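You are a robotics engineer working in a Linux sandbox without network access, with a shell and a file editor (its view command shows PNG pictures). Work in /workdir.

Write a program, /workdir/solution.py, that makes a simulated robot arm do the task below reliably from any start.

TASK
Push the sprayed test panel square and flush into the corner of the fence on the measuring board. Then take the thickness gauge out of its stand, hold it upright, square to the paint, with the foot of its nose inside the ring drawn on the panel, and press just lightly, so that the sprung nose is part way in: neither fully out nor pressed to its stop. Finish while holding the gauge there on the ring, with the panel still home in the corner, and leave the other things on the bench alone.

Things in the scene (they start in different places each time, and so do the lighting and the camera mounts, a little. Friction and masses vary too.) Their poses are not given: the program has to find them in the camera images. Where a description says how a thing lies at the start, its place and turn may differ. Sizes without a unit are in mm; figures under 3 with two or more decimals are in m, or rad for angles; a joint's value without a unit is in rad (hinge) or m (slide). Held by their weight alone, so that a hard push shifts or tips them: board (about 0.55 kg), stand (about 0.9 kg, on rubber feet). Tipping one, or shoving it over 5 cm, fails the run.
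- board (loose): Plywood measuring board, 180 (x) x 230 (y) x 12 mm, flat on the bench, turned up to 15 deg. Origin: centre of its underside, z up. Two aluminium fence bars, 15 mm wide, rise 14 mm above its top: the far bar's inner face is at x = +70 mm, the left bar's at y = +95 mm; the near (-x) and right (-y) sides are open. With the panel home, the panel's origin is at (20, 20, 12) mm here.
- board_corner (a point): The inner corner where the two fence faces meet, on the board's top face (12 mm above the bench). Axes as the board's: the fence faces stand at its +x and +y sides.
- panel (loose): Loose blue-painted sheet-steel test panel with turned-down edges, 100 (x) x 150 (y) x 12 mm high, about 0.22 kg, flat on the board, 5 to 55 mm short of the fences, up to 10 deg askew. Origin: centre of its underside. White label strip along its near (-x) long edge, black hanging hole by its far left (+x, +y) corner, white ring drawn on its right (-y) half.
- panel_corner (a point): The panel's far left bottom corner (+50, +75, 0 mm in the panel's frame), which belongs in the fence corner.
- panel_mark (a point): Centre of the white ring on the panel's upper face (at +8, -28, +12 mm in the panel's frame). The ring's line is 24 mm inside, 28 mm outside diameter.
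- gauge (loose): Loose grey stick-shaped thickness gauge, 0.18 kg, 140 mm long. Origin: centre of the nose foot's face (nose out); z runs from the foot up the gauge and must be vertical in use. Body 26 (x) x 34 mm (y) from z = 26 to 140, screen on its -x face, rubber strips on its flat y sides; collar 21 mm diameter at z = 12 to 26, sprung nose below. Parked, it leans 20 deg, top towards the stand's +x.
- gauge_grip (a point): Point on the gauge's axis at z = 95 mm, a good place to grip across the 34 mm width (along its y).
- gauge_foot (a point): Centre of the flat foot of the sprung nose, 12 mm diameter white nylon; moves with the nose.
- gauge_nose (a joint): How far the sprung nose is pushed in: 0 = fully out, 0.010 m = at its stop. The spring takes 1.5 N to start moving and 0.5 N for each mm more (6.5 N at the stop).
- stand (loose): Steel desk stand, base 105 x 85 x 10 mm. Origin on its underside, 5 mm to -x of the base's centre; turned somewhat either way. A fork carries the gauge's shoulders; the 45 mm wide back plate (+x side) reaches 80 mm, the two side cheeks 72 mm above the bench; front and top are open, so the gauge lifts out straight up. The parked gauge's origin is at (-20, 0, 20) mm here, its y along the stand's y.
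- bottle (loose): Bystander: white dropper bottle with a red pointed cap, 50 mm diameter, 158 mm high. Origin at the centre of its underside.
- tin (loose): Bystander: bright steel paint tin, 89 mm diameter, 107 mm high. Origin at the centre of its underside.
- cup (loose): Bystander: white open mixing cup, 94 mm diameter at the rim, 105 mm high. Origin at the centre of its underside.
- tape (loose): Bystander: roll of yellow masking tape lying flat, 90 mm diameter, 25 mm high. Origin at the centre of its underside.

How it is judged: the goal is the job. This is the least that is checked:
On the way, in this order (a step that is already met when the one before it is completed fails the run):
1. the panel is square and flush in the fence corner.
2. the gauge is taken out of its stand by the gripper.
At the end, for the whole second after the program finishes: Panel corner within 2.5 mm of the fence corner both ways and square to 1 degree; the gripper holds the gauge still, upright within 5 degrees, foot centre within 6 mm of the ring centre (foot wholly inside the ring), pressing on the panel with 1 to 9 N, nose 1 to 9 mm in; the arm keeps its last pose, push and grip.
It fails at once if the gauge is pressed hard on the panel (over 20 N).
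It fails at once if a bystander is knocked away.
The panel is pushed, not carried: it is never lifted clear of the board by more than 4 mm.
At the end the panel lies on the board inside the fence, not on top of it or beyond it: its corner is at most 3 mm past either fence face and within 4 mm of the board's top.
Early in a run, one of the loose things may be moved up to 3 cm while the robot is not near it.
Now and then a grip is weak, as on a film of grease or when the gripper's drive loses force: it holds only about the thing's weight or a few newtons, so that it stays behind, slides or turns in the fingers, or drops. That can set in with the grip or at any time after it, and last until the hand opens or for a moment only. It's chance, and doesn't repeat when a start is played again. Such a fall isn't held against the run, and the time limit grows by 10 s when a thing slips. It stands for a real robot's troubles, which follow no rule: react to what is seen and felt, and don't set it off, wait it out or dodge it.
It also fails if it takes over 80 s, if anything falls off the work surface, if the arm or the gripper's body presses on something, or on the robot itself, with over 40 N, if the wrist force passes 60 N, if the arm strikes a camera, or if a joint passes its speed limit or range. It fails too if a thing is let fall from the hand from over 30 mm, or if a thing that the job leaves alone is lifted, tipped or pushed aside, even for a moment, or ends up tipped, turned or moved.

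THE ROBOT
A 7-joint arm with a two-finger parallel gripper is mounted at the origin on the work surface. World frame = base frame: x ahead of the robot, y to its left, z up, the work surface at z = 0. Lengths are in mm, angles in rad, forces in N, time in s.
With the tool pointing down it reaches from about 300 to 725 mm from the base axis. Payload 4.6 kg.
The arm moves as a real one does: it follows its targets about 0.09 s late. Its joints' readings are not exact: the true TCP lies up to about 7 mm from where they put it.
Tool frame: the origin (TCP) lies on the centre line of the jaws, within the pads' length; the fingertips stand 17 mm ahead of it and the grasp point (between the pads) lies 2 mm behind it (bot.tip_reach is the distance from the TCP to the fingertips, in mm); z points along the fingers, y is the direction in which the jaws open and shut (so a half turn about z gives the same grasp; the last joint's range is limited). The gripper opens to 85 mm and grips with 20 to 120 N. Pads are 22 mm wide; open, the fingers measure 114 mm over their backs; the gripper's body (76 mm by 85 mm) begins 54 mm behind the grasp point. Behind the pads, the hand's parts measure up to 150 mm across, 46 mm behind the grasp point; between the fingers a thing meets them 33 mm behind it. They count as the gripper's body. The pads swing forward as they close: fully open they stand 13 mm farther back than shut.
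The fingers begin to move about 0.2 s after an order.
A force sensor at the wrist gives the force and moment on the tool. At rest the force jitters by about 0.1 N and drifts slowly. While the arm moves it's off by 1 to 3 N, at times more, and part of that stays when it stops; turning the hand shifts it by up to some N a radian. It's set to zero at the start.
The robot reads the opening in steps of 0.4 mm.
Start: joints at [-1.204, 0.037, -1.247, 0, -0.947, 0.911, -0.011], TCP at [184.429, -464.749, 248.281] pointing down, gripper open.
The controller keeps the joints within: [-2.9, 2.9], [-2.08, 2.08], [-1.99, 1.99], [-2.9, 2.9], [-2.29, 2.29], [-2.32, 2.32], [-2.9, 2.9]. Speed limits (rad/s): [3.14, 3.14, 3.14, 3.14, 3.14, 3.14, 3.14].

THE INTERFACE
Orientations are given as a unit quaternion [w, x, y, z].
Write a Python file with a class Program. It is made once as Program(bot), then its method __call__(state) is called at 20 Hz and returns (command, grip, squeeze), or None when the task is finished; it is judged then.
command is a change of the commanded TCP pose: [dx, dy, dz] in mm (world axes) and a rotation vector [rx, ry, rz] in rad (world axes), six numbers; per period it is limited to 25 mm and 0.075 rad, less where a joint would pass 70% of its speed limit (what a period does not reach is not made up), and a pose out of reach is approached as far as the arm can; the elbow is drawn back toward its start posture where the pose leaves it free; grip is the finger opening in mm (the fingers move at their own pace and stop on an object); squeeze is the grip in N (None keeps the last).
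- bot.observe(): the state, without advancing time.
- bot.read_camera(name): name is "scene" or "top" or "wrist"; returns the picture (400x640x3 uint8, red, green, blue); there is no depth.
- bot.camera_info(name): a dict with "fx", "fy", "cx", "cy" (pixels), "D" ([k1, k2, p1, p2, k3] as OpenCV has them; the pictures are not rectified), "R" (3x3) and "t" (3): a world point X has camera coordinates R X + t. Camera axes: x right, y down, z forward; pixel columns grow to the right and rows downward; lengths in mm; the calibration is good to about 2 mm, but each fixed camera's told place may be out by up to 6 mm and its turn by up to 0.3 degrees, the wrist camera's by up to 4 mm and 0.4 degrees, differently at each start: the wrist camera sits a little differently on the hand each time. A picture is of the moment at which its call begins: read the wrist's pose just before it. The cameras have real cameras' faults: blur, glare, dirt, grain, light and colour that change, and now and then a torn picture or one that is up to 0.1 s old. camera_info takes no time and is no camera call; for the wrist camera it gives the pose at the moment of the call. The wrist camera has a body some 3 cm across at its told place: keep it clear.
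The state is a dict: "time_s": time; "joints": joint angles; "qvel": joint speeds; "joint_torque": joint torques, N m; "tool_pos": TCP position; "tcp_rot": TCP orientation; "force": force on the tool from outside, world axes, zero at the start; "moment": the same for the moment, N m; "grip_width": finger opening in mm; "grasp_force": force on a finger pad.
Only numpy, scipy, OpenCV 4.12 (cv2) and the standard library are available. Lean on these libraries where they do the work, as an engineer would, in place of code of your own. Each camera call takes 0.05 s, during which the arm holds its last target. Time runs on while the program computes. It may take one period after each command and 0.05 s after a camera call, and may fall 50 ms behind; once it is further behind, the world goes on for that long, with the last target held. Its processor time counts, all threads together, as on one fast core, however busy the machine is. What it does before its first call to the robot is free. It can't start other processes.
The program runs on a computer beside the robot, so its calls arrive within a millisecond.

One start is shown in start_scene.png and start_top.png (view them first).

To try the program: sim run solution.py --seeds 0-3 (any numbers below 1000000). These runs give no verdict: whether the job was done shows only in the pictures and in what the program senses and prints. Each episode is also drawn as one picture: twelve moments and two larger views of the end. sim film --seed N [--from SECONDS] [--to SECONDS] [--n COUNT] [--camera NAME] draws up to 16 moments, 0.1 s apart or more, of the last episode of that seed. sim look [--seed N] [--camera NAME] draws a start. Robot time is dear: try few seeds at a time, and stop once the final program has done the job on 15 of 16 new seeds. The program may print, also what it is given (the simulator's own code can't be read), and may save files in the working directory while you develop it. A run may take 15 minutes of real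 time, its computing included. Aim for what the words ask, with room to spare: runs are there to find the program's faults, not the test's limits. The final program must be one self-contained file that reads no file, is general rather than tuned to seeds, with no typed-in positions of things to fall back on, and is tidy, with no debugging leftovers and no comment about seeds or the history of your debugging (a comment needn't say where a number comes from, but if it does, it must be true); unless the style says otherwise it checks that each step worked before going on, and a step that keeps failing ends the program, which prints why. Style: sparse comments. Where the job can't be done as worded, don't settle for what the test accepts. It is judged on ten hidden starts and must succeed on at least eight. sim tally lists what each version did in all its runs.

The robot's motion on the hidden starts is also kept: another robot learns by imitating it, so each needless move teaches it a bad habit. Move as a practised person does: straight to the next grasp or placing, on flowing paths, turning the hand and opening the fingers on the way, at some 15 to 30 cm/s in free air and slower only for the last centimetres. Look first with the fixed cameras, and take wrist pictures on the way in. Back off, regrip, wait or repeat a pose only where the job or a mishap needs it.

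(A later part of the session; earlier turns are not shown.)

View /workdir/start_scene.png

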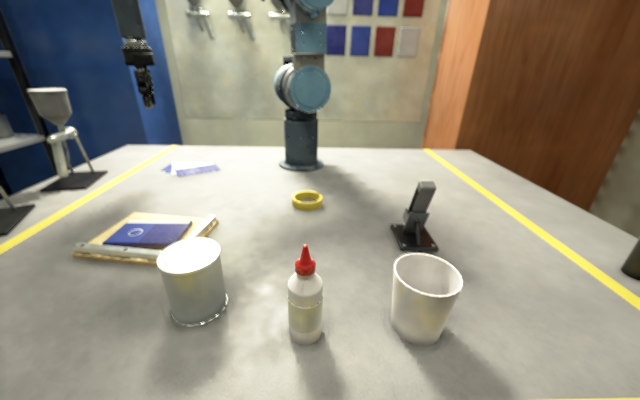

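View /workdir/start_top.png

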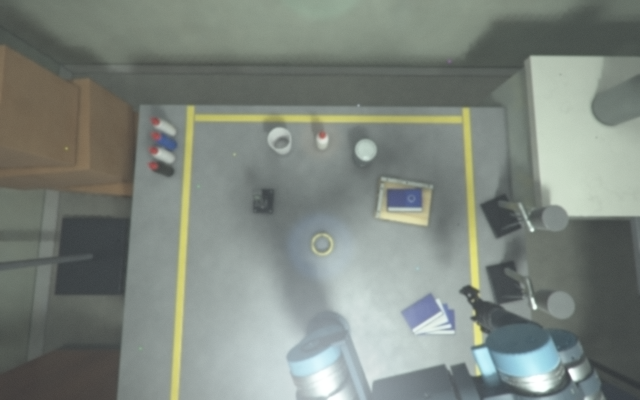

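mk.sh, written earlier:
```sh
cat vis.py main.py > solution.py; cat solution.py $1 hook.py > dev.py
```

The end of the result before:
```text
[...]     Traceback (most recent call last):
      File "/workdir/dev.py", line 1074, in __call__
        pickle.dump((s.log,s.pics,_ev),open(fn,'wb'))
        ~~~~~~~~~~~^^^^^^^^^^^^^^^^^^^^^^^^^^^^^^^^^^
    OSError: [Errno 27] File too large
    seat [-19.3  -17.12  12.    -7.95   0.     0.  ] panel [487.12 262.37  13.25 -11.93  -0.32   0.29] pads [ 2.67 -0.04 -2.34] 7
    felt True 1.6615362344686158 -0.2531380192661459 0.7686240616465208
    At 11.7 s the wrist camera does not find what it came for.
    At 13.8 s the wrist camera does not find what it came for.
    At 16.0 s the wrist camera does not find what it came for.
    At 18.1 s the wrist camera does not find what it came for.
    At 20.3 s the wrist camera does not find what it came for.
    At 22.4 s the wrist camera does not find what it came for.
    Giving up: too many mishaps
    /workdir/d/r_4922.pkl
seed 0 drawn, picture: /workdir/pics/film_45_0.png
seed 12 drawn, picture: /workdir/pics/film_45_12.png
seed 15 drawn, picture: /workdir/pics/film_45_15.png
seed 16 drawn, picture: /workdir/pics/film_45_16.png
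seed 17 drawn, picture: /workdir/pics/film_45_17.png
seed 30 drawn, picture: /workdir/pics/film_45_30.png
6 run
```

```bash
cd /workdir && wc -l vis.py main.py hook.py && cat main.py
```

```bash
cd /workdir && cat vis.py hook.py mk.sh rev.py
```

```bash
cd /workdir && sim film --seed 0 --from 8.4 --to 12.4 --n 16 --camera wrist; sim tally | tail -30
```

```text
  251 vis.py
  792 main.py
   32 hook.py
 1075 total


RING = (8, -28, 12)
HOME = pose((20, 20, 12))
PARKED = pose((-20, 0, 20), pitch=np.radians(20))
# Gripped this high, the gauge's top stays clear of the links between the fingers.
GRIP = pose((0, 0, 115))
MIDDLE = pose((0, 0, 80))
DOWN = pose(roll=np.pi)
SHOULDER = np.array([0, 0, 295])
WRIST = (0, 0, -351)
# The hand, its camera and the forearm as spheres in the tool frame: x, y, z, radius.
HAND = np.array([(0, -35, 0, 14), (0, 35, 0, 14), (0, -48, -45, 26), (0, 48, -45, 26), (0, 0, -90, 48),
                 (68, -15, -126, 20), (0, 0, -160, 50), (0, 0, -240, 55), (0, 0, -350, 90)])

PANEL = np.vstack([
    box((-50, -75, 0), (50, 75, 12), BLUER, 1.0),
    circle(RING, 14.2, LIGHTER, 20), circle(RING, 11.9, DARKER, 20), circle((38, 62, 12), 4, ANY, 10),
    line((-32.2, -70, 12), (-32.2, 70, 12), EX, LIGHTER), line((-47, -70, 12), (-47, 70, 12), -EX, LIGHTER)])
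PAINT = box((-41, -75, 11), (41, 75, 12), BLUER, step=10)
BOARD = np.vstack([
    line((-89.5, -112, 12), (-89.5, 88, 12), -EX, YELLOWER),
    line((-87, -114.5, 12), (62, -114.5, 12), -EY, YELLOWER),
    *[line((x, -112, 26), (x, 108, 26), s * EX, ANY, step=8) for x, s in ((70, -1), (85, 1))],
    *[line((-85, y, 26), (55, y, 26), s * EY, ANY, step=8) for y, s in ((95, -1), (110, 1))],
    *[circle((*c, 26), 4, DARKER, 8) for c in ((-65.5, 102.5), (34.5, 102.5), (77.5, -95), (77.5, 0), (77.5, 85))]])
BASE = box((-47.5, -42.5, 0), (57.5, 42.5, 10), DARKER, 1.0)
SCREWS = [(x, y, 10.5) for x in (-37, 47) for y in (-33, 33)]
STAND = np.vstack([BASE, *[circle(c, 4.2, LIGHTER, 12) for c in SCREWS]])
STAND_AFAR = np.vstack([BASE[::2], *[circle(c, 5.5, LIGHTER, 6) for c in SCREWS]])
HOLDER = corners((-30, -24, 10), (22, 24, 80))
GAUGE = box((-13, -16.3, 26), (13, 16.3, 140), ANY, 4.0, 3.0)
GAUGE_TOP = placed(GAUGE[GAUGE[:, 2] > 72], PARKED)
GAUGE_ENDS = box((-12.3, -16.3, 27), (12.3, 16.3, 140), ANY, 4.0, 2.0)
GAUGE_HELD = np.vstack([
    GAUGE[np.abs(GAUGE[:, 5]) > 0.5][::2], GAUGE_ENDS[np.abs(GAUGE_ENDS[:, 5]) < 0.5],
    line((11.3, -11, 138.8), (11.3, 11, 138.8), EX + EZ, ANY, step=3)])
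GAUGE_LOOSE = placed(np.vstack([
    GAUGE, *[line((0, 0, z0), (0, 0, z1), s * (EX + EY), ANY, radius=r, step=2)
             for z0, z1, r in ((1, 11, 6), (13, 25, 10.5)) for s in (-1, 1)],
    line((-3, -3, 0), (3, 3, 0), -EZ, ANY, step=1.5), line((-3, 3, 0), (3, -3, 0), -EZ, ANY, step=1.5)]),
    np.linalg.inv(MIDDLE))
GAUGE_BULK = corners((-15, -19, 24), (15, 19, 141))
OPEN_PADS = np.vstack([
    *[line((-6.5, s * 42.7, 4.6), (5.5, s * 42.7, 4.6), -s * EY, DARKER, step=1.0) for s in (-1, 1)],
    *[line((8.3, s * 43.2, 4.6), (8.3, s * 48.7, 4.6), EX, DARKER, step=0.7) for s in (-1, 1)]])

# How far a fit may stray from its start: x, y, z, and the turns about them.
RESTING = (20, 20, 8, 0.008, 0.008, 0.2)
SLIDING = (20, 20, 0.05, 1e-4, 1e-4, 0.2)

FAST = 260.0
ACCEL = 700.0
METRIC = np.array([1, 1, 1, 260, 260, 260.0])
SENSOR_TO_TIPS = 0.18
NOSE_DEPTH = 4.5
NOSE_FORCE = 1.5 + 0.5 * NOSE_DEPTH


class Failed(Exception):
    """The job cannot be finished."""


class Mishap(Exception):
    """A step went wrong and can be tried again."""


def tip_length(opening):
    """From the TCP to the fingertips, which swing forward as they close."""
    return np.interp(opening, (0, 20, 34, 50, 60, 70, 85), (17, 16.8, 15.9, 13.8, 11.8, 9.2, 4))


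def wrap(angle):
    return (angle + np.pi) % (2 * np.pi) - np.pi


def to_pose(q):
    """The hand's pose from q = x, y, z, yaw, pitch, roll, whose angles are zero when it points down."""
    return pose(q[:3], *q[3:]) @ DOWN


def to_q(T, near_yaw=0.0):
    yaw, pitch, roll = Rotation.from_matrix((T @ DOWN)[:3, :3]).as_euler("ZYX")
    return np.r_[T[:3, 3], near_yaw + wrap(yaw - near_yaw), pitch, roll]


def raised(q, height):
    return q + np.r_[0, 0, height, 0, 0, 0]


def level(T):
    return pose(T[:3, 3], heading(T))


def turned(T, degrees):
    return [T @ pose(yaw=a) for a in np.radians(degrees)]


def arm_q(T):
    """As to_q, with the yaw that the last joint can reach."""
    x, y, _ = apply(T, WRIST)
    return to_q(T, np.arctan2(y, x))


def within_reach(q):
    x, y, z = apply(to_pose(q), WRIST)
    return 260 < np.linalg.norm((x, y, z) - SHOULDER) < 785 and abs(q[3] - np.arctan2(y, x)) < 2.45


def peaks(scores, apart, n):
    """The n best separate places in a stack of score maps, as ((map, row, column), score)."""
    best = scores.max(0)
    cells = sorted(map(tuple, np.argwhere(best == maximum_filter(best, apart))), key=lambda c: -best[c])[:n]
    return [((scores[:, i, j].argmax(), i, j), best[i, j]) for i, j in cells]


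def spring_fit(samples):
    """From (height, force, noise) samples of a descent: the height at which the nose touched, and the force's zero."""
    height, force, noise = np.transpose(samples)
    touch = np.arange(-25, 50, 0.25)
    depth = touch[:, None] - height
    residual = force - (1.5 * np.clip(depth / 0.4, 0, 1) + 0.5 * np.maximum(depth, 0))
    zero = np.average(residual, axis=1, weights=noise ** -2)
    k = np.argmin((((residual - zero[:, None]) / noise) ** 2).sum(1) + np.minimum((touch / 3) ** 2, 12))
    return touch[k], zero[k]


class Track:
    """A thing's pose: the middle one of its last three sightings, which drops a stale picture."""

    def __init__(self, T, centre=(0, 0, 0)):
        self.T, self.centre, self.seen = T, centre, []

    def add(self, T):
        self.seen = self.seen[-2:] + [T]
        p = np.array([apply(S, self.centre) for S in self.seen])
        spread = np.linalg.norm(p[:, None] - p, axis=2).sum(1)
        self.T = self.seen[np.argmin(spread - 1e-3 * np.arange(len(p)))]

    def sure(self):
        return sum(np.linalg.norm(apply(S, self.centre) - apply(self.T, self.centre)) < 3.5 for S in self.seen) >= 2


class Grip:
    """The gauge's pose in the hand, scored over the ways it can slide out and swing down between the pads."""

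    SLIDES = np.arange(-6, 40, 3.0)
    TURNS = np.radians(np.arange(-10, 41) * 0.6)

    def __init__(self, gauge, hand, view):
        held = between(hand, gauge)
        droop = np.sign(np.cross(gauge[:3, 2], EZ) @ hand[:3, 1])
        turns = np.array([pose(pitch=droop * a) for a in self.TURNS])
        self.poses = turns[None] @ np.array([held @ pose((0, 0, -s)) for s in self.SLIDES])[:, None]
        self.anchor = self.index = (2, 10)
        self.belief = np.zeros(self.poses.shape[:2])
        self.looks, self.doubtful = 0, False
        p, n, seen = silhouette(GAUGE_HELD, hand @ self.poses, view.eye)
        uv = view.project(p[seen])
        self.pixels = np.round(uv).astype(int)
        self.normals = unit(view.project(p[seen] + n[seen]) - uv).astype(np.float32)
        self.owner = np.nonzero(seen.reshape(self.belief.size, -1))[0]

    @property
    def T(self):
        return self.poses[self.index]

    def update(self, view):
        shown = view.unhidden(self.pixels)
        (u, v), n, owner = self.pixels[shown].T, self.normals[shown], self.owner[shown]
        left = u.min() - 3
        tones = cv2.GaussianBlur(view.tones[:, left:u.max() + 4], (0, 0), 0.8)
        down, across, gain = (a[v, u - left] for a in slopes(tones))
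        match = (np.square(np.square(np.square(across * n[:, :1] + down * n[:, 1:]))) * gain).max(1)
        score = np.bincount(owner, match, self.belief.size) / (np.bincount(owner, minlength=self.belief.size) + 15)
        self.belief += 0.3 * (score.reshape(self.belief.shape) - self.belief)
        self.looks += 1
        if self.looks < 4:
            return
        best = np.unravel_index(self.belief.argmax(), self.belief.shape)
        self.settle(self.anchor[0])
        if self.belief[best] > 0.08 + 1.3 * self.belief[self.index]:
            self.anchor = self.index = best
        self.doubtful = self.anchor != (2, 10) or self.SLIDES[best[0]] > 12 or abs(self.index[1] - 10) > 3

    def settle(self, slide, width=12):
        """Take the best turn for a given slide, leaning to the anchor's."""
        away = (np.arange(len(self.TURNS)) - self.anchor[1]) / width
        self.index = (slide, np.argmax(self.belief[slide] * np.exp(-away ** 2)))

    def slid(self, more):
        """Take in a slide that was felt rather than seen."""
        self.settle(np.abs(self.SLIDES - self.SLIDES[self.index[0]] - more).argmin(), 25)
        self.anchor = self.index


class Program:
    def __init__(self, bot):
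        self.bot = bot
        self.q = None
        self.opening, self.squeeze = 85.0, 60.0
        self.watch, self.look_at, self.look_next = None, 0.0, False
        self.wrenches = deque(maxlen=10)
        self.pad_offsets = []
        self.seats = deque(maxlen=3)
        self.pushed, self.leaving = False, None
        self.grip = self.loose = None
        self.obstacles = np.zeros((0, 4))
        self.trail = deque(maxlen=3)
        self.steps = self.job()

    def __call__(self, state):
        self.time, self.width = state["time_s"], state["grip_width"]
        self.hand = pose(state["tool_pos"])
        self.hand[:3, :3] = Rotation.from_quat(state["tcp_rot"], scalar_first=True).as_matrix()
        self.wrenches.append(np.r_[state["force"], state["moment"]])
        if self.q is None:
            self.q = to_q(self.hand)
            self.sent = np.tile(self.q, (7, 1))
        looked = self.look_next and self.watch is not None
        if looked:
            self.look_at = self.time + 3 * PERIOD
            self.watch(self.wrist_view())
        self.look_next = self.watch is not None and self.time + PERIOD * (1.5 + looked) > self.look_at
        # A picture holds the arm for a period: the steps on either side make up for it.
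        self.dt = PERIOD * (1 + 0.5 * looked + 0.5 * self.look_next)
        try:
            next(self.steps)
        except StopIteration:
            return None
        except Failed as why:
            print("Giving up:", why)
            return None
        return self.command(), self.opening, self.squeeze

    def command(self):
        """The step toward self.q, which also makes up for what earlier steps did not reach."""
        actual = to_q(self.hand, self.q[3])
        lost = actual - np.clip(actual, self.sent.min(0), self.sent.max(0))
        self.sent += lost * (np.abs(lost * METRIC) > 2.0)
        last = self.sent[-1]
        step = self.q - last
        step /= max(1, np.linalg.norm(step[:3]) / 24.5, np.linalg.norm(step[3:]) / 0.07)
        self.sent = np.vstack([self.sent[1:], last + step])
        turn = Rotation.from_matrix(to_pose(last + step)[:3, :3] @ to_pose(last)[:3, :3].T)
        return np.r_[step[:3], turn.as_rotvec()]

    def wrench(self, n=1):
        return np.mean(list(self.wrenches)[-n:], axis=0)

    # Motion

    def wait(self, seconds, until=None):
        end = self.time + seconds
        while self.time < end - 0.01 and not (until and until()):
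            yield

    def move(self, route, until=None):
        """Follow a spline whose (q, speed) control points route() keeps up to date.

        Returns True if until(way left) cut it short.
        """
        def points():
            qs, speeds = zip(*route())
            return np.array([start, *qs]), np.array([speeds[0], *speeds])

        start, rest = self.q.copy(), self.wrench(3)[:3]
        control = points()[0]
        degree = min(2, len(control) - 1)
        knots = np.r_[[0] * degree, np.linspace(0, 1, len(control) - degree + 1), [1] * degree]
        u = np.linspace(0, 1, 240)
        basis = BSpline.design_matrix(u, knots, degree).toarray()
        at, speed, aim = 0.0, 0.0, control.copy()
        while True:
            blend = 1 - np.exp(-self.dt / 0.07)
            goal, speeds = points()
            aim += blend * (goal - aim)
            control += blend * (aim - control)
            path = basis @ control
            legs = np.diff(path * METRIC, axis=0)
            lengths = np.linalg.norm(legs, axis=1) + 1e-9
            s = np.r_[0, np.cumsum(lengths)]
            bend = np.linalg.norm(np.diff(unit(legs), axis=0), axis=1) / lengths[1:]
            cap = np.minimum((basis @ speeds) ** 2, np.r_[np.inf, np.maximum(1.5 * ACCEL / (bend + 1e-9), 400), 0])
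            cap = np.minimum.accumulate((cap + 2 * ACCEL * s)[::-1])[::-1] - 2 * ACCEL * s
            way = np.interp(at, u, s)
            for _ in range(5):
                speed = min(speed + ACCEL * self.dt / 5, np.sqrt(max(np.interp(way, s, cap), 25)))
                way = min(way + speed * self.dt / 5, s[-1])
            at = np.interp(way, s, u)
            self.q = np.array([np.interp(at, u, column) for column in path.T])
            yield
            force = self.wrench()[:3]
            if np.linalg.norm(force - rest) > 14 and np.linalg.norm(force) > np.linalg.norm(rest):
                self.q = raised(self.sent[0], 2)
                yield from self.wait(0.3)
                raise Mishap("the hand met something in its way")
            if until and until(s[-1] - way):
                return True
            if way >= s[-1] and np.abs((goal - control)[-1] * METRIC).max() < 0.8:
                return False

    def reach(self, way_in, descent, see, found, each_step=None):
        """Travel and come down on a thing in one move, while see() finds it with the wrist camera."""
        def blind(left):
            near = 20 < left < 380 or (self.leaving is not None and 70 < self.hand[2, 3] < 215)
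            self.watch = look if near else None
            if each_step:
                each_step(left)
            return left < 70 and not found()

        def look(view):
            if self.leaving is not None and np.linalg.norm(self.hand[:2, 3] - self.leaving) < 70:
                self.see_panel(view)
            see(view)

        if (yield from self.move(lambda: way_in() + descent(), blind)):
            self.watch = see
            yield from self.move(lambda: way_in()[-1:])
            yield from self.wait(1.2, found)
            if not found():
                raise Mishap("the wrist camera does not find what it came for")
            yield from self.move(descent, blind)
        self.watch = None

    def lift_off(self, height):
        """Control points that take the fingers up and away from where they are."""
        if self.q[2] > height - 40:
            return []
        start = self.q + np.r_[-4 * self.hand[:2, 0], 0, 0, 0, 0]
        return [(raised(start, 6), 100), (raised(start, (height - start[2]) / 2), FAST), (raised(start, height - start[2]), FAST)]

    # Seeing

    def fixed_view(self, name):
        return View(self.bot.read_camera(name), self.bot.camera_info(name))

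    def wrist_view(self):
        """A wrist picture, with the camera's place on the hand corrected from where it sees the open pads."""
        info, hand = self.bot.camera_info("wrist"), self.hand
        view = View(self.bot.read_camera("wrist"), info)
        if self.width > 85 and len(self.pad_offsets) < 7:
            pads, share, _ = view.fit(OPEN_PADS, hand, (3, 3, 3, 1e-4, 1e-4, 1e-4), (32, 14, 5, 3))
< truncated lines 348-500 >
...op.project(cells).astype(int).T
        red, green, blue = cv2.blur(top.image, (3, 3))[v, u].astype(int).T
        return np.array(rows + [(*cells[np.argmax(red - np.maximum(green, blue) - abs(green - blue))][:2], 25, 158)])

    def see_carried(self, view):
        if self.grip.looks or self.hand[2, 3] > self.gripped_at + 35:
            self.grip.update(view)
        view.hide(apply(self.hand @ self.grip.T, GAUGE_BULK))
        self.see_panel(view)

    # The job

    def job(self):
        if not any(self.survey() for _ in range(3)):
            raise Failed("the panel or the stand is not to be seen")
        for _ in range(6):
            try:
                if self.grip and not self.gripping():
                    yield from self.find_gauge()
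                if not self.pushed:
                    if self.grip:
                        yield from self.park_gauge()
                    yield from self.push_home()
                if not self.grip:
                    yield from self.take_gauge()
                yield from self.press()
                return
            except Mishap as why:
                print(f"At {self.time:.1f} s {why}.")
                self.watch = self.leaving = None
        raise Failed("too many mishaps")

    def reach_panel(self, goal):
        def way_in():
            over = goal() + np.r_[30 * to_pose(goal())[:2, 0], 225 - goal()[2], 0, 0, 0]
            middle = np.r_[(start[:2] + over[:2]) / 2, max(over[2], start[2]), 0.35 * start[3:] + 0.65 * over[3:]]
            return rise + [(middle, FAST), (over, FAST)]

        def descent():
            return [(raised(goal(), 60), 170), (raised(goal(), 14), 80), (goal(), 50)]

        start, rise = self.q.copy(), self.lift_off(200)
        self.opening, self.leaving = 85.0, None
        yield from self.reach(way_in, descent, self.see_panel, lambda: self.panel.sure() and self.seats and self.pad_offsets)

    def turn_panel(self):
        """Spin a panel that lies back to front: one fingertip pins its middle, the other drives its edge round."""
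        def pinning(height):
            x, y, z = apply(level(self.panel.T), (30, 18 * way, 12))
            yaw = wrap(heading(self.panel.T) - np.pi) - way * np.pi / 4
            return np.array([x, y, z + tip_length(85) - 3 + height, yaw, 0, way * 0.065])

        way = 1 if self.panel.T[1, 3] > 0 else -1
        yield from self.reach_panel(lambda: pinning(2))
        yield from self.wait(0.1)
        rest, seat, board = self.wrench(2)[2], self.seat(), self.board()
        if not (yield from self.move(lambda: [(pinning(-5), 8)], lambda left: self.wrench()[2] - rest > 2.5)):
            raise Mishap("the fingertip did not meet the panel")
        hold = between(level(self.panel.T), to_pose(self.q))
        angle = way * np.pi - wrap(heading(seat) - np.pi)
        clear_of_fences = np.array([-25, -3, 12])
        sink, steps = 0.0, 76
        for f in np.linspace(0, 1, steps):
            f = f * f * (3 - 2 * f)
            centre = clear_of_fences + (seat[:3, 3] - clear_of_fences) * max(1 - f / 0.27, 0) ** 2
            panel = board @ pose(centre, heading(seat) + f * angle)
            sink += np.clip(0.03 * (8 - (self.wrench()[2] - rest)), -0.3, 0.15)
            if sink > 4:
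                raise Failed("the fingertip slid off the panel while turning it")
            self.q = raised(to_q(panel @ hold, self.q[3]), -sink)
            yield
        self.panel = Track(panel)
        self.seats.clear()

    def push_home(self):
        """Push with the open hand astride the near right corner, one finger near the middle of each edge."""
        def astride(panel, dx, dy):
            x, y, z = apply(level(panel), (-33.8 + dx, -47.0 + dy, 5))
            return np.array([x, y, z + tip_length(85), heading(panel) + np.radians(36), 0, 0])

        def at_far_fence(left):
            # The moment shows a side force at the fingertips far more finely than the force reading does.
            load = np.linalg.norm(self.wrench()[3:5] - rest) / SENSOR_TO_TIPS
            past = (self.hand[:3, 3] - astride(home, 0, 0)[:3]) @ home[:3, 0]
            if past < -6:
                sliding.append(load)
            return past > -0.5 and load > np.median(sliding) + 0.5

        if abs(heading(self.panel.T)) > np.pi / 2:
            yield from self.turn_panel()
        yield from self.reach_panel(lambda: astride(self.panel.T, -6, -6))
        home, rest, sliding = self.board() @ HOME, self.wrench(3)[3:5], deque([0.6], maxlen=5)
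        print('seat', show(self.seat()), 'panel', show(self.panel.T), 'pads', np.median(self.pad_offsets, axis=0), len(self.pad_offsets))
        # Pushed aslant, the panel rolls square on the far fence but sticks to it; it is then slid along to the left one.
        near = astride(home, -4, -6)
        route = [((self.q + near) / 2, 130), (near, 26), (astride(home, 4, 2), 16)]
        felt = yield from self.move(lambda: route, at_far_fence)
        x, y = (self.q[:3] - astride(home, 0, 0)[:3]) @ home[:3, :2]
        print('felt', felt, x, y, np.median(sliding))
        route = [(astride(home, x + 0.5, y + 3.6), 16), (astride(home, x + 1.3, y + 4.4), 16)]
        yield from self.move(lambda: route)
        yield from self.wait(0.05)
        self.panel = Track(home)
        self.panel.add(home)
        self.seats.clear()
        self.seats.append(np.r_[HOME[:2, 3], 0])
        self.pushed, self.leaving = True, self.hand[:2, 3]

    def check_panel(self, gap, degrees):
        if len(self.seats) == 3 and not self.is_home(gap, degrees):
            self.pushed = False
            raise Mishap("the panel is not flush in the corner")

    def gauge(self):
        """The gauge's pose while it is not in the hand."""
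        return self.loose.T @ np.linalg.inv(MIDDLE) if self.loose else self.stand.T @ PARKED

    def has_room(self, q):
        centres = apply(to_pose(q), HAND[:, :3])[:, None]
        beside = np.linalg.norm(centres[..., :2] - self.obstacles[:, :2], axis=2) - self.obstacles[:, 2]
        above = centres[..., 2] - self.obstacles[:, 3]
        return within_reach(q) and (np.hypot(np.maximum(beside, 0), np.maximum(above, 0)) > HAND[:, 3:] + 3).all()

    def grasp(self, spin, lean, back=0.0):
        """The hand on the gauge, spun about its axis and leaning off it, or drawn back from there."""
        hand = self.gauge() @ GRIP @ pose(yaw=spin, pitch=-lean) @ DOWN @ pose((0, 0, 19 - tip_length(34)))
        tips = apply(hand, corners((-11, -20, 0), (11, 20, tip_length(30))))
        rise = max(0, (self.floor(tips) + 4 - tips[:, 2]).max())
        return raised(arm_q(hand @ pose((0, 0, -back / 3))), rise + back * 2 / 3)

    def choose_grasp(self):
        """As nearly along the gauge's axis as reach and room allow."""
        spins = np.radians([0, 180, 90, 270]) if self.loose else [0]
        for lean in np.radians(np.arange(0, 71, 2)):
            for spin, side in product(spins, (1, -1) if self.loose else (1,)):
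                qs = [self.grasp(spin, side * lean, back) for back in (0, 100)]
                if abs(qs[0][4]) < 0.82 and abs(qs[0][5]) < 0.4 and all(map(self.has_room, qs)):
                    return spin, side * lean
        raise Failed("the gauge is where the hand cannot take it")

    def take_gauge(self):
        def grasp(back=0.0):
            return self.grasp(spin, lean, back)

        def each_step(left):
            if left < 220:
                self.opening = 52 if self.loose else 62
            if self.leaving is not None:
                self.check_panel(1.7, 0.7)

        spin, lean = self.choose_grasp()
        rise = self.lift_off(225) if np.linalg.norm(self.q[:2] - grasp()[:2]) > 70 else []
        track, see = (self.loose, self.see_loose) if self.loose else (self.stand, self.see_stand)
        track.seen = track.seen[-1:]
        yield from self.reach(lambda: rise + [(grasp(115), FAST)],
                              lambda: [(grasp(55), 150), (grasp(22), 90), (grasp(), 30 if self.loose else 60)],
                              see, track.sure, each_step)
        print('lean', np.degrees(lean), np.degrees(spin), 'seats', np.array(self.seats).ravel())
        self.leaving, self.opening = None, 15
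        yield from self.wait(0.15)
        self.grip, self.gripped_at = Grip(self.gauge(), self.hand, self.wrist_view()), self.hand[2, 3]
        yield from self.wait(0.6, lambda: self.width < 35)
        yield from self.wait(0.05)
        self.check_grip()

    def gripping(self):
        return 22 < self.width < 37

    def check_grip(self):
        if not self.gripping():
            raise Mishap("the gauge is not in the fingers")
        self.trail.append((self.hand @ self.grip.T @ MIDDLE)[:3, 3])

    def holding(self, gauge):
        return arm_q(gauge @ np.linalg.inv(self.grip.T))

    def press(self):
        def over_ring(height):
            return self.holding(pose(apply(self.panel.T, RING) + height * EZ, yaw))

        def foot():
            return (self.hand @ self.grip.T)[:3, 3] - apply(self.panel.T, RING)

        def carry():
            slow = 35 if self.grip.doubtful else FAST
            return lift + [(over_ring(90), FAST), (over_ring(50), min(180, slow)), (over_ring(28), min(100, slow)),
                           (over_ring(12), 35), *last_bit()]

        def last_bit():
            return [(over_ring(6), 20), (over_ring(-16), 20)]

        def pressed(left):
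            self.check_grip()
            if left > 85:
                return False
            self.check_panel(2.3, 0.9)
            height, lead = foot()[2], self.hand[2, 3] - self.q[2]
            if height < 14:
                self.watch = None
            samples.append((self.hand[2, 3], self.wrench()[2], 0.25 + 0.08 * abs(lead)))
            self.touch, self.zero = spring_fit(np.array(samples) - (self.hand[2, 3] - height, 0, 0))
            return len(samples) > 3 and self.touch - height + lead > NOSE_DEPTH - 0.3

        def settle():
            self.watch = self.see_carried
            yield from self.wait(0.35)
            self.check_grip()
            return self.wrench(3)[2] - self.zero

        def turning(candidate):
            return abs(self.holding(pose(apply(self.panel.T, RING), candidate))[3] - self.q[3])

        gauge = self.hand @ self.grip.T
        for yaw in sorted(heading(gauge) + np.radians(np.arange(0, 360, 15)), key=turning):
            if self.has_room(over_ring(0)) and self.has_room(over_ring(80)):
                break
        else:
            raise Failed("there is no room to hold the gauge upright on the ring")
        lift = self.lift_gauge(yaw)
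        route, self.watch = carry, self.see_carried
        for _ in range(3):
            samples = []
            yield from self.move(route, pressed)
            force = yield from settle()
            if force > 1 and abs(self.touch) > 7:
                self.grip.slid(self.touch)
            if 1 < force < 9 and abs(force - NOSE_FORCE) > 1.2:
                self.q = raised(self.q, 1.5 * (force - NOSE_FORCE))
                force = yield from settle()
            tilt = np.degrees(np.arccos((self.hand @ self.grip.T)[2, 2]))
            print('seats', np.array(self.seats).ravel(), 'grip', self.grip.index, self.grip.anchor, self.grip.doubtful)
            print('press', self.touch, force, foot(), tilt)
            if 2.4 < force < 5.6 and np.linalg.norm(foot()[:2]) < 3.5 and tilt < 3.5:
                return
            up = raised(self.q, 14)
            yield from self.move(lambda: [(up, 80)])
            route = lambda: [(over_ring(12), 80), *last_bit()]
        raise Failed("the gauge will not sit lightly on the ring")

    def lift_gauge(self, yaw):
        """Control points that lift the gauge straight up, then begin to right it."""
        start, gauge = self.q.copy(), self.hand @ self.grip.T
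        if gauge[2, 2] > 0.8:
            clear = self.holding(pose((*gauge[:2, 3], 125), yaw, 0.3 * np.arccos(min(gauge[2, 2], 1))))
            return [(raised(start, 25), 150), (raised(start, 60), 220), (clear, FAST)]
        upright = self.holding(pose(gauge[:3, 3], yaw))
        return [(raised(start, 25), 120), (raised(start, 150), 220), (np.r_[start[:2], 240, upright[3:]], FAST)]

    def park_gauge(self):
        """Put the gauge back in its stand, to have the hand free."""
        def over_stand(height):
            return raised(self.holding(self.stand.T @ PARKED), height)

        if not all(within_reach(over_stand(h)) for h in (0, 100)):
            raise Failed("the panel must be pushed again, but the gauge cannot be put back")
        route = [(np.r_[self.q[:2], max(self.q[2], 235), self.q[3:]], FAST), (over_stand(115), FAST),
                 (over_stand(85), 120), (over_stand(20), 60), (over_stand(8), 25)]
        yield from self.move(lambda: route, lambda left: self.check_grip())
        rest = self.wrench(3)[2]
        yield from self.move(lambda: [(over_stand(-4), 15)], lambda left: self.wrench()[2] > rest + 2)
        self.opening, self.grip, self.loose = 62, None, None
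        yield from self.wait(0.45)
        route = [(raised(self.q, 100), FAST)]
        yield from self.move(lambda: route)

    def find_gauge(self):
        """After losing the gauge: look whether it is still in its stand, and if not, where it lies."""
        # The fingers take a moment to close on nothing, so the gauge left them some steps back.
        lost = self.trail[0] if self.trail else self.gauge()[:3, 3]
        self.grip, self.opening = None, 85.0
        self.trail.clear()
        if not self.loose and np.linalg.norm(lost[:2] - (self.gauge() @ MIDDLE)[:2, 3]) < 60:
            route = [(raised(self.grasp(*self.choose_grasp(), 80), 10), 200)]
            yield from self.move(lambda: route)
            yield from self.wait(0.3)
            wrist, scene = self.wrist_view(), self.fixed_view("scene")
            seen = (wrist.search(GAUGE_TOP[GAUGE_TOP[:, 2] > 115], [self.stand.T], (2, 2), 140, 0.5).max(),
                    scene.search(GAUGE_TOP[::2], [self.stand.T], (16, 12), 130, 4).max())
            print('parked?', seen)
            if sum(seen) > 0.95:
                return
        self.obstacles = self.bystanders()
        print('obstacles', self.obstacles)
        for step in (0, -150, 130):
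            bearing = np.arctan2(lost[1], lost[0])
            radius = np.clip(np.hypot(*lost[:2]) + 40 + step, 340, 680)
            look = np.r_[radius * np.cos(bearing), radius * np.sin(bearing), 300, bearing, 0, 0]
            route = self.lift_off(200) + [(look, FAST)]
            yield from self.move(lambda: route)
            yield from self.wait(0.25)
            view = self.wrist_view()
            self.see_panel(view)
            score, found = self.search_bench(view)
            if score > 0.42:
                self.loose = Track(found, apply(np.linalg.inv(MIDDLE), GRIP[:3, 3]))
                return
        raise Failed("the gauge was dropped and cannot be found")
```

```text
from collections import deque
from itertools import product

import cv2
import numpy as np
from scipy.interpolate import BSpline
from scipy.ndimage import maximum_filter
from scipy.spatial import Delaunay
from scipy.spatial.transform import Rotation

cv2.setNumThreads(1)
EX, EY, EZ = np.eye(3)
PERIOD = 0.05
ROW_TIME = 0.016 / 400


def pose(xyz=(0, 0, 0), yaw=0.0, pitch=0.0, roll=0.0):
    T = np.eye(4)
    T[:3, :3] = Rotation.from_euler("ZYX", [yaw, pitch, roll]).as_matrix()
    T[:3, 3] = xyz
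    return T


def apply(T, points):
    return np.asarray(points, float) @ T[:3, :3].T + T[:3, 3]


def between(A, B):
    return np.linalg.solve(A, B)


def heading(T):
    return np.arctan2(T[1, 0], T[0, 0])


def unit(v):
    return v / np.maximum(np.linalg.norm(v, axis=-1, keepdims=True), 1e-9)


def corners(lo, hi):
    return np.array(np.meshgrid(*zip(lo, hi))).reshape(3, -1).T


# What the inside of an outline looks like, compared with its outside.
LIGHTER, DARKER, BLUER, YELLOWER, ANY = range(5)


def line(a, b, out, look, out2=None, radius=0.0, step=5.0):
    """Edge samples, one per row: place, tangent, two face normals, rounding, look."""
    a, b = np.array(a, float), np.array(b, float)
    n = max(2, round(np.linalg.norm(b - a) / step))
    rest = np.r_[unit(b - a), out, out if out2 is None else out2, radius, look]
    return np.c_[a + np.outer((np.arange(n) + 0.5) / n, b - a), np.tile(rest, (n, 1))]


def circle(centre, radius, look, n):
    a = np.arange(n) * 2 * np.pi / n
    out = np.c_[np.cos(a), np.sin(a), np.zeros(n)]
    return np.c_[centre + radius * out, np.cross(EZ, out), out, out, np.zeros(n), np.full(n, look)]


def box(lo, hi, look, radius=0.0, step=5.0):
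    ends = np.array([np.add(lo, radius), np.subtract(hi, radius)])
    rows = []
    for i, j, k in ((0, 1, 2), (1, 2, 0), (2, 0, 1)):
        for sj, sk in np.ndindex(2, 2):
            ab = ends.copy()
            ab[:, j], ab[:, k] = ends[sj, j], ends[sk, k]
            rows.append(line(*ab, np.eye(3)[j] * (2 * sj - 1), look, np.eye(3)[k] * (2 * sk - 1), radius, step))
    return np.vstack(rows)


def placed(model, T):
    out = model.copy()
    out[:, :12] = (model[:, :12].reshape(-1, 3) @ T[:3, :3].T).reshape(-1, 12)
    out[:, :3] += T[:3, 3]
    return out


def silhouette(model, T, eye):
    """The model's edges seen from eye, for one pose or many: world points, outward normals, which are on its outline."""
    R, t = T[..., :3, :3], T[..., None, :3, 3]
    n = unit(np.cross(model[:, 3:6], model[:, :3] - (eye - t) @ R))
    a, b = (n * model[:, 6:9]).sum(-1), (n * model[:, 9:12]).sum(-1)
    n *= np.sign(a)[..., None]
    back = R.swapaxes(-1, -2)
    return (model[:, :3] + n * model[:, 12:13]) @ back + t, n @ back, a * b > 0


def outline(model, T, eye):
    p, n, seen = silhouette(model, T, eye)
    return p[seen], n[seen], model[seen, 13].astype(int)


def slopes(tones):
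    """Unit gradients down and across a picture, and how far each stands out from the grain."""
    down, across = cv2.Sobel(tones, -1, 0, 1), cv2.Sobel(tones, -1, 1, 0)
    power = down * down + across * across + 1e-6
    grain = 8 * np.median(power[::3, ::3], axis=(0, 1)) + 30
    return down / np.sqrt(power), across / np.sqrt(power), power / (power + grain)


class View:
    """A picture as lightness and blueness, with the camera that took it."""

    def __init__(self, image, info, shift=0.0):
        self.image = image
        self.R = info["R"]
        self.eye = -self.R.T @ info["t"] + shift
        self.focal = np.array([info["fx"], info["fy"]])
        self.centre = np.array([info["cx"], info["cy"]])
        self.k1 = info["D"][0]
        mix = np.array([[1 / 3, 1 / 3, 1 / 3], [-0.5, -0.5, 1]], np.float32)
        self.tones = cv2.GaussianBlur(cv2.transform(cv2.medianBlur(image, 3).astype(np.float32), mix), (0, 0), 0.8)
        self.clear = np.zeros(image.shape[:2], np.uint8)
        self.clear[4:-4, 4:-4] = 1
        self.fresh_rows = len(image)
        self.sweep = None

    def project(self, points):
        c = (points - self.eye) @ self.R.T
        if self.sweep is not None:
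            row = self.focal[1] * c[..., 1:2] / np.maximum(c[..., 2:], 1.0)
            c = c + (apply(self.sweep, c) - c) * np.clip(row, -250, 250) * ROW_TIME / PERIOD
        n = c[..., :2] / np.maximum(c[..., 2:], 1.0)
        return n * (1 + self.k1 * (n * n).sum(-1, keepdims=True)) * self.focal + self.centre

    def allow_for_motion(self, before, after):
        """The rows are exposed in turn; before and after are the camera's data one period apart."""
        self.sweep = np.eye(4)
        self.sweep[:3, :3] = after["R"] @ before["R"].T
        self.sweep[:3, 3] = after["t"] - self.sweep[:3, :3] @ before["t"]

    def hide(self, points):
        cv2.fillConvexPoly(self.clear, cv2.convexHull(np.int32(np.clip(self.project(points), -9999, 9999))), 0)

    def unhidden(self, uv):
        h, w = self.clear.shape
        return self.clear[np.clip(uv[..., 1], 0, h - 1).astype(int), np.clip(uv[..., 0], 0, w - 1).astype(int)] > 0

    def shows(self, uv):
        return self.unhidden(uv) & (uv[..., 1] < self.fresh_rows)

    def hide_tear(self):
        """A torn picture has a one-row jump, below which it is old."""
        step = np.abs(np.diff(cv2.blur(self.image[..., 1].astype(np.float32), (9, 1)), axis=0))
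        jump = np.maximum(step[1:-1] - step[:-2] - step[2:], 0).mean(1)
        if jump.max() > 0.3 + 4 * np.sort(jump)[-4]:
            self.fresh_rows = jump.argmax() - 2

    def share_in_view(self, model, T):
        return self.shows(self.project(apply(T, model[:, :3]))).mean()

    def whiteness(self, points):
        uv = self.project(points).astype(np.float32)[None]
        return cv2.remap(self.tones, uv, None, cv2.INTER_LINEAR)[0].mean(0) @ (1, 0.3)

    def onto(self, points, z):
        ray = points - self.eye
        return self.eye + ray * ((z - self.eye[2]) / ray[..., 2:])

    def search(self, model, guesses, reach, z, res):
        """Slide each guess over the bench by up to reach (x, y); returns the score maps."""
        shapes = []
        for T in guesses:
            p, n, look = outline(model, T, self.eye)
            flat = self.onto(p, z)
            along = self.onto(p + np.cross(n, unit(p - self.eye)), z) - flat
            across = np.cross(along, EZ)
            across *= np.sign((across * (self.onto(p + n, z) - flat)).sum(1))[:, None]
            bearing = np.round(np.arctan2(across[:, 1], across[:, 0]) * 12 / np.pi).astype(int) % 24
            shapes.append((np.round(flat[:, :2] / res).astype(int), bearing, look))
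        cells = np.vstack([s[0] for s in shapes])
        lo, size = cells.min(0), 2 * np.round(np.divide(reach, res)).astype(int) + 1
        first = lo - size // 2
        X, Y = np.meshgrid(*map(np.arange, first, cells.max(0) + size // 2 + 1), indexing="ij")
        uv = self.project(np.dstack([X * res, Y * res, np.full(X.shape, z)])).astype(np.float32)
        pixel = abs(self.eye[2] - z) / self.focal[0]
        tones = cv2.GaussianBlur(self.tones, (0, 0), res / pixel / 2) if res > 1.5 * pixel else self.tones
        plan = cv2.GaussianBlur(cv2.remap(tones, uv, None, cv2.INTER_LINEAR, borderMode=cv2.BORDER_REPLICATE), (0, 0), 0.7)
        gx, gy, gain = slopes(plan)
        gain *= self.shows(uv)[..., None]
        cache = {}

        def response(bearing, look):
            if look == ANY:
                return np.maximum.reduce([response(bearing, k) for k in range(ANY)])
            a, k = bearing * np.pi / 12, look // 2
            c = np.maximum((2 * (look % 2) - 1) * (gx[..., k] * np.float32(np.cos(a)) + gy[..., k] * np.float32(np.sin(a))), 0)
            c *= c
            return c * c * c * gain[..., k]

        scores = np.zeros((len(guesses), *size), np.float32)
        for score, (cell, bearings, looks) in zip(scores, shapes):
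            for (i, j), key in zip(cell - lo, zip(bearings, looks)):
                if key not in cache:
                    cache[key] = response(*key)
                score += cache[key][i:i + size[0], j:j + size[1]]
            score /= len(cell)
        return scores

    def find(self, model, guesses, reach, z, res):
        scores = self.search(model, guesses, reach, z, res)
        k, *cell = np.unravel_index(scores.argmax(), scores.shape)
        shift = (np.array(cell) - np.array(scores.shape[1:]) // 2) * res
        return pose([*shift, 0]) @ guesses[k], scores.max()

    def edges(self, model, T, span):
        """For each silhouette point, how far (mm) outward the picture has its edge."""
        p, n, look = outline(model, T, self.eye)
        uv = self.project(p)
        d = self.project(p + n) - uv
        scale = np.linalg.norm(d, axis=1)
        steps = np.arange(-span - 2, span + 3)
        path = uv[:, None] + steps[:, None] * unit(d)[:, None]
        keep = self.shows(path[:, [0, span + 2, -1]]).all(1)
        p, n, look, scale, path = (a[keep] for a in (p, n, look, scale, path))
        if not len(p):
            return p, n, scale, scale, scale
        profile = cv2.remap(self.tones, path.astype(np.float32), None, cv2.INTER_LINEAR)
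        g = profile[:, 2:] - profile[:, :-2]
        rows = np.arange(len(p))
        g = np.stack([-g[..., 0], g[..., 0], -g[..., 1], g[..., 1], np.hypot(g[..., 0], 1.5 * g[..., 1])])[look, rows]
        peak = (g[:, 1:-1] >= g[:, 2:]) & (g[:, 1:-1] > g[:, :-2]) & (g[:, 1:-1] > 2.5)
        k = (peak * g[:, 1:-1] * np.exp(-0.7 * (steps[2:-2] / span) ** 2)).argmax(1)
        a, b, c = g[rows, k], g[rows, k + 1], g[rows, k + 2]
        offset = k - span + np.clip(0.5 * (a - c) / np.minimum(a - 2 * b + c, -1e-6), -1, 1)
        return p, n, scale, offset / scale, peak[rows, k] * b * b / (b * b + 30)

    def fit(self, model, start, sigma, spans=(9, 5, 3), prior=None):
        """Refine a pose on the picture's edges; returns it, the share and number of points that agree."""
        T, prior = start.copy(), start if prior is None else prior
        stiffness = np.diag(1 / np.square(sigma))
        for span in spans:
            p, n, scale, offset, weight = self.edges(model, T, span)
            if len(p) < 8:
                return start, 0.0, 0
            n = n @ T[:3, :3]
            J = np.c_[n, np.cross((p - T[:3, 3]) @ T[:3, :3], n)] * scale[:, None]
            back = between(T, prior)
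            pull = stiffness @ np.r_[back[:3, 3], Rotation.from_matrix(back[:3, :3]).as_rotvec()]
            miss = offset * scale
            for width in np.geomspace(span, max(0.7, span / 6), 5):
                w = 0.5 * weight / (1 + (miss / width) ** 2) ** 2
                step = np.linalg.solve(J.T * w @ J + stiffness, J.T * w @ (offset * scale) + pull)
                miss = offset * scale - J @ step
            move = pose(step[:3])
            move[:3, :3] = Rotation.from_rotvec(step[3:]).as_matrix()
            T = T @ move
        good = (abs(miss) < np.maximum(1.2, 0.5 * scale)) & (weight > 0.3)
        return T, good.mean(), good.sum()


import pickle, os, traceback
np.set_printoptions(suppress=True,linewidth=170,precision=2)
def show(T): return np.round(np.r_[T[:3,3],np.degrees(Rotation.from_matrix(T[:3,:3]).as_euler('ZYX'))],2)
_fit=View.fit
_ev=[]
def _f(self,model,*a,**k):
    r=_fit(self,model,*a,**k)
    name=next((n for n in ('PANEL','BOARD','GAUGE','GAUGE_LOOSE','OPEN_PADS','PAINT') if globals()[n] is model),'other')
    _ev.append((getattr(self,'idx',-1),name,model if name=='other' else None,r[0],r[1],r[2],self.eye.copy())); return r
View.fit=_f
class _Bot:
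    def __init__(s,b,p): s.b=b; s.p=p; s.tip_reach=b.tip_reach
    def observe(s): return s.b.observe()
    def camera_info(s,n): return s.b.camera_info(n)
    def read_camera(s,n):
        st=s.b.observe(); ci=s.b.camera_info(n); im=s.b.read_camera(n)
        s.p.pics.append((n,n,st,ci,im)); View.idx=len(s.p.pics)-1; return im
_P=Program
class Program(_P):
    def __init__(s,bot):
        s.log=[]; s.pics=[]; _P.__init__(s,_Bot(bot,s))
    def __call__(s,st):
        s.log.append(dict(st,q=np.r_[st['tool_pos'],0,0,0] if s.q is None else s.q.copy()))
        try: r=_P.__call__(s,st)
        except Exception: traceback.print_exc(); print(traceback.format_exc()); r=None
        if r is None:
            for n in ('wrist','scene'): s.bot.read_camera(n)
            fn='/workdir/d/r_%d.pkl'%int(abs(s.bot.camera_info('top')['t'][0])*100); print(fn)
            pickle.dump((s.log,s.pics,_ev),open(fn,'wb'))
        return r
cat vis.py main.py > solution.py; cat solution.py $1 hook.py > dev.py
import sys,pickle
from dev import *
from models import draw,sheet,hand_pose
log,pics,ev=pickle.load(open(sys.argv[1],'rb'))
t0,t1=(float(sys.argv[2]),float(sys.argv[3])) if len(sys.argv)>3 else (0,99)
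c=[]
for i,(tag,n,st,ci,im) in enumerate(pics):
    if not t0<=st['time_s']<=t1: continue
    E=[e for e in ev if e[0]==i]; H=hand_pose(st)
    last={e[1]:e for e in E}
    k=np.searchsorted([l['time_s'] for l in log],st['time_s']); k=min(max(k,1),len(log)-1)
    sp=np.linalg.norm(log[k]['tool_pos']-log[k-1]['tool_pos'])/(log[k]['time_s']-log[k-1]['time_s'])
    if E: print(i,'%.2f z%.0f v%.0f'%(st['time_s'],H[2,3],sp),' | '.join('%s%d %s %.2f %d'%(e[1][:2],sum(x[1]==e[1] for x in E),show(between(H,e[3]) if e[1] in('GAUGE','GAUGE_AT_GRIP','OPEN_PADS') else between(e[3],last['PANEL'][3]) if e[1]=='BOARD' else e[3]).round(1),e[4],e[5]) for e in last.values()))
    if E or n=='wrist' or i>len(pics)-3:
        v=View(im,ci)
        if E: v.eye=E[-1][6]
        d=draw(v,[(e[2] if e[2] is not None else globals().get(e[1],GAUGE[:3]),e[3]) for e in last.values()]); cv2.putText(d,'%d %.2f'%(i,st['time_s']),(3,20),0,.7,(0,255,255),2); c.append(d)
N=int(sys.argv[4]) if len(sys.argv)>4 else 24
if len(c)>N: c=[c[int(k)] for k in np.linspace(0,len(c)-1,N)]
sheet([cv2.resize(x,None,fx=.75,fy=.75,interpolation=cv2.INTER_AREA) for x in c],4,'b.png')
```

```text
picture: /workdir/pics/part_1_0.png
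version 1, probe0.py: 2 runs, on seeds 0-1; peak wrist force 0 N, highest fall 0 mm, largest shift of a thing to be left alone 0 mm
version 2, p1.py: 2 runs, on seeds 3-4; peak wrist force 2 N, highest fall 0 mm, largest shift of a thing to be left alone 0 mm
version 3, p2.py: 12 runs, on seeds 7,9,11,22,27-28,36,39,46,49,55,59; peak wrist force 0 N, highest fall 0 mm, largest shift of a thing to be left alone 0 mm
version 4, dev.py: 1 runs, on seeds 4; peak wrist force 4 N, highest fall 0 mm, largest shift of a thing to be left alone 0 mm
version 5, dev.py: 2 runs, on seeds 3,10; peak wrist force 13 N, highest fall 0 mm, largest shift of a thing to be left alone 0 mm
version 6, dev.py: 8 runs, on seeds 0-2,5-9; peak wrist force 8 N, highest fall 0 mm, largest shift of a thing to be left alone 0 mm
version 7, dev.py: 6 runs, on seeds 0,8,11,19,30,49; peak wrist force 14 N, highest fall 0 mm, largest shift of a thing to be left alone 0 mm
version 8, dev.py: 6 runs, on seeds 0,12-14,30,49; peak wrist force 4 N, highest fall 0 mm, largest shift of a thing to be left alone 0 mm
version 9, dev.py: 6 runs, on seeds 0,12,15-17,30; peak wrist force 8 N, highest fall 0 mm, largest shift of a thing to be left alone 0 mm
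The program as it stands hasn't run.
```

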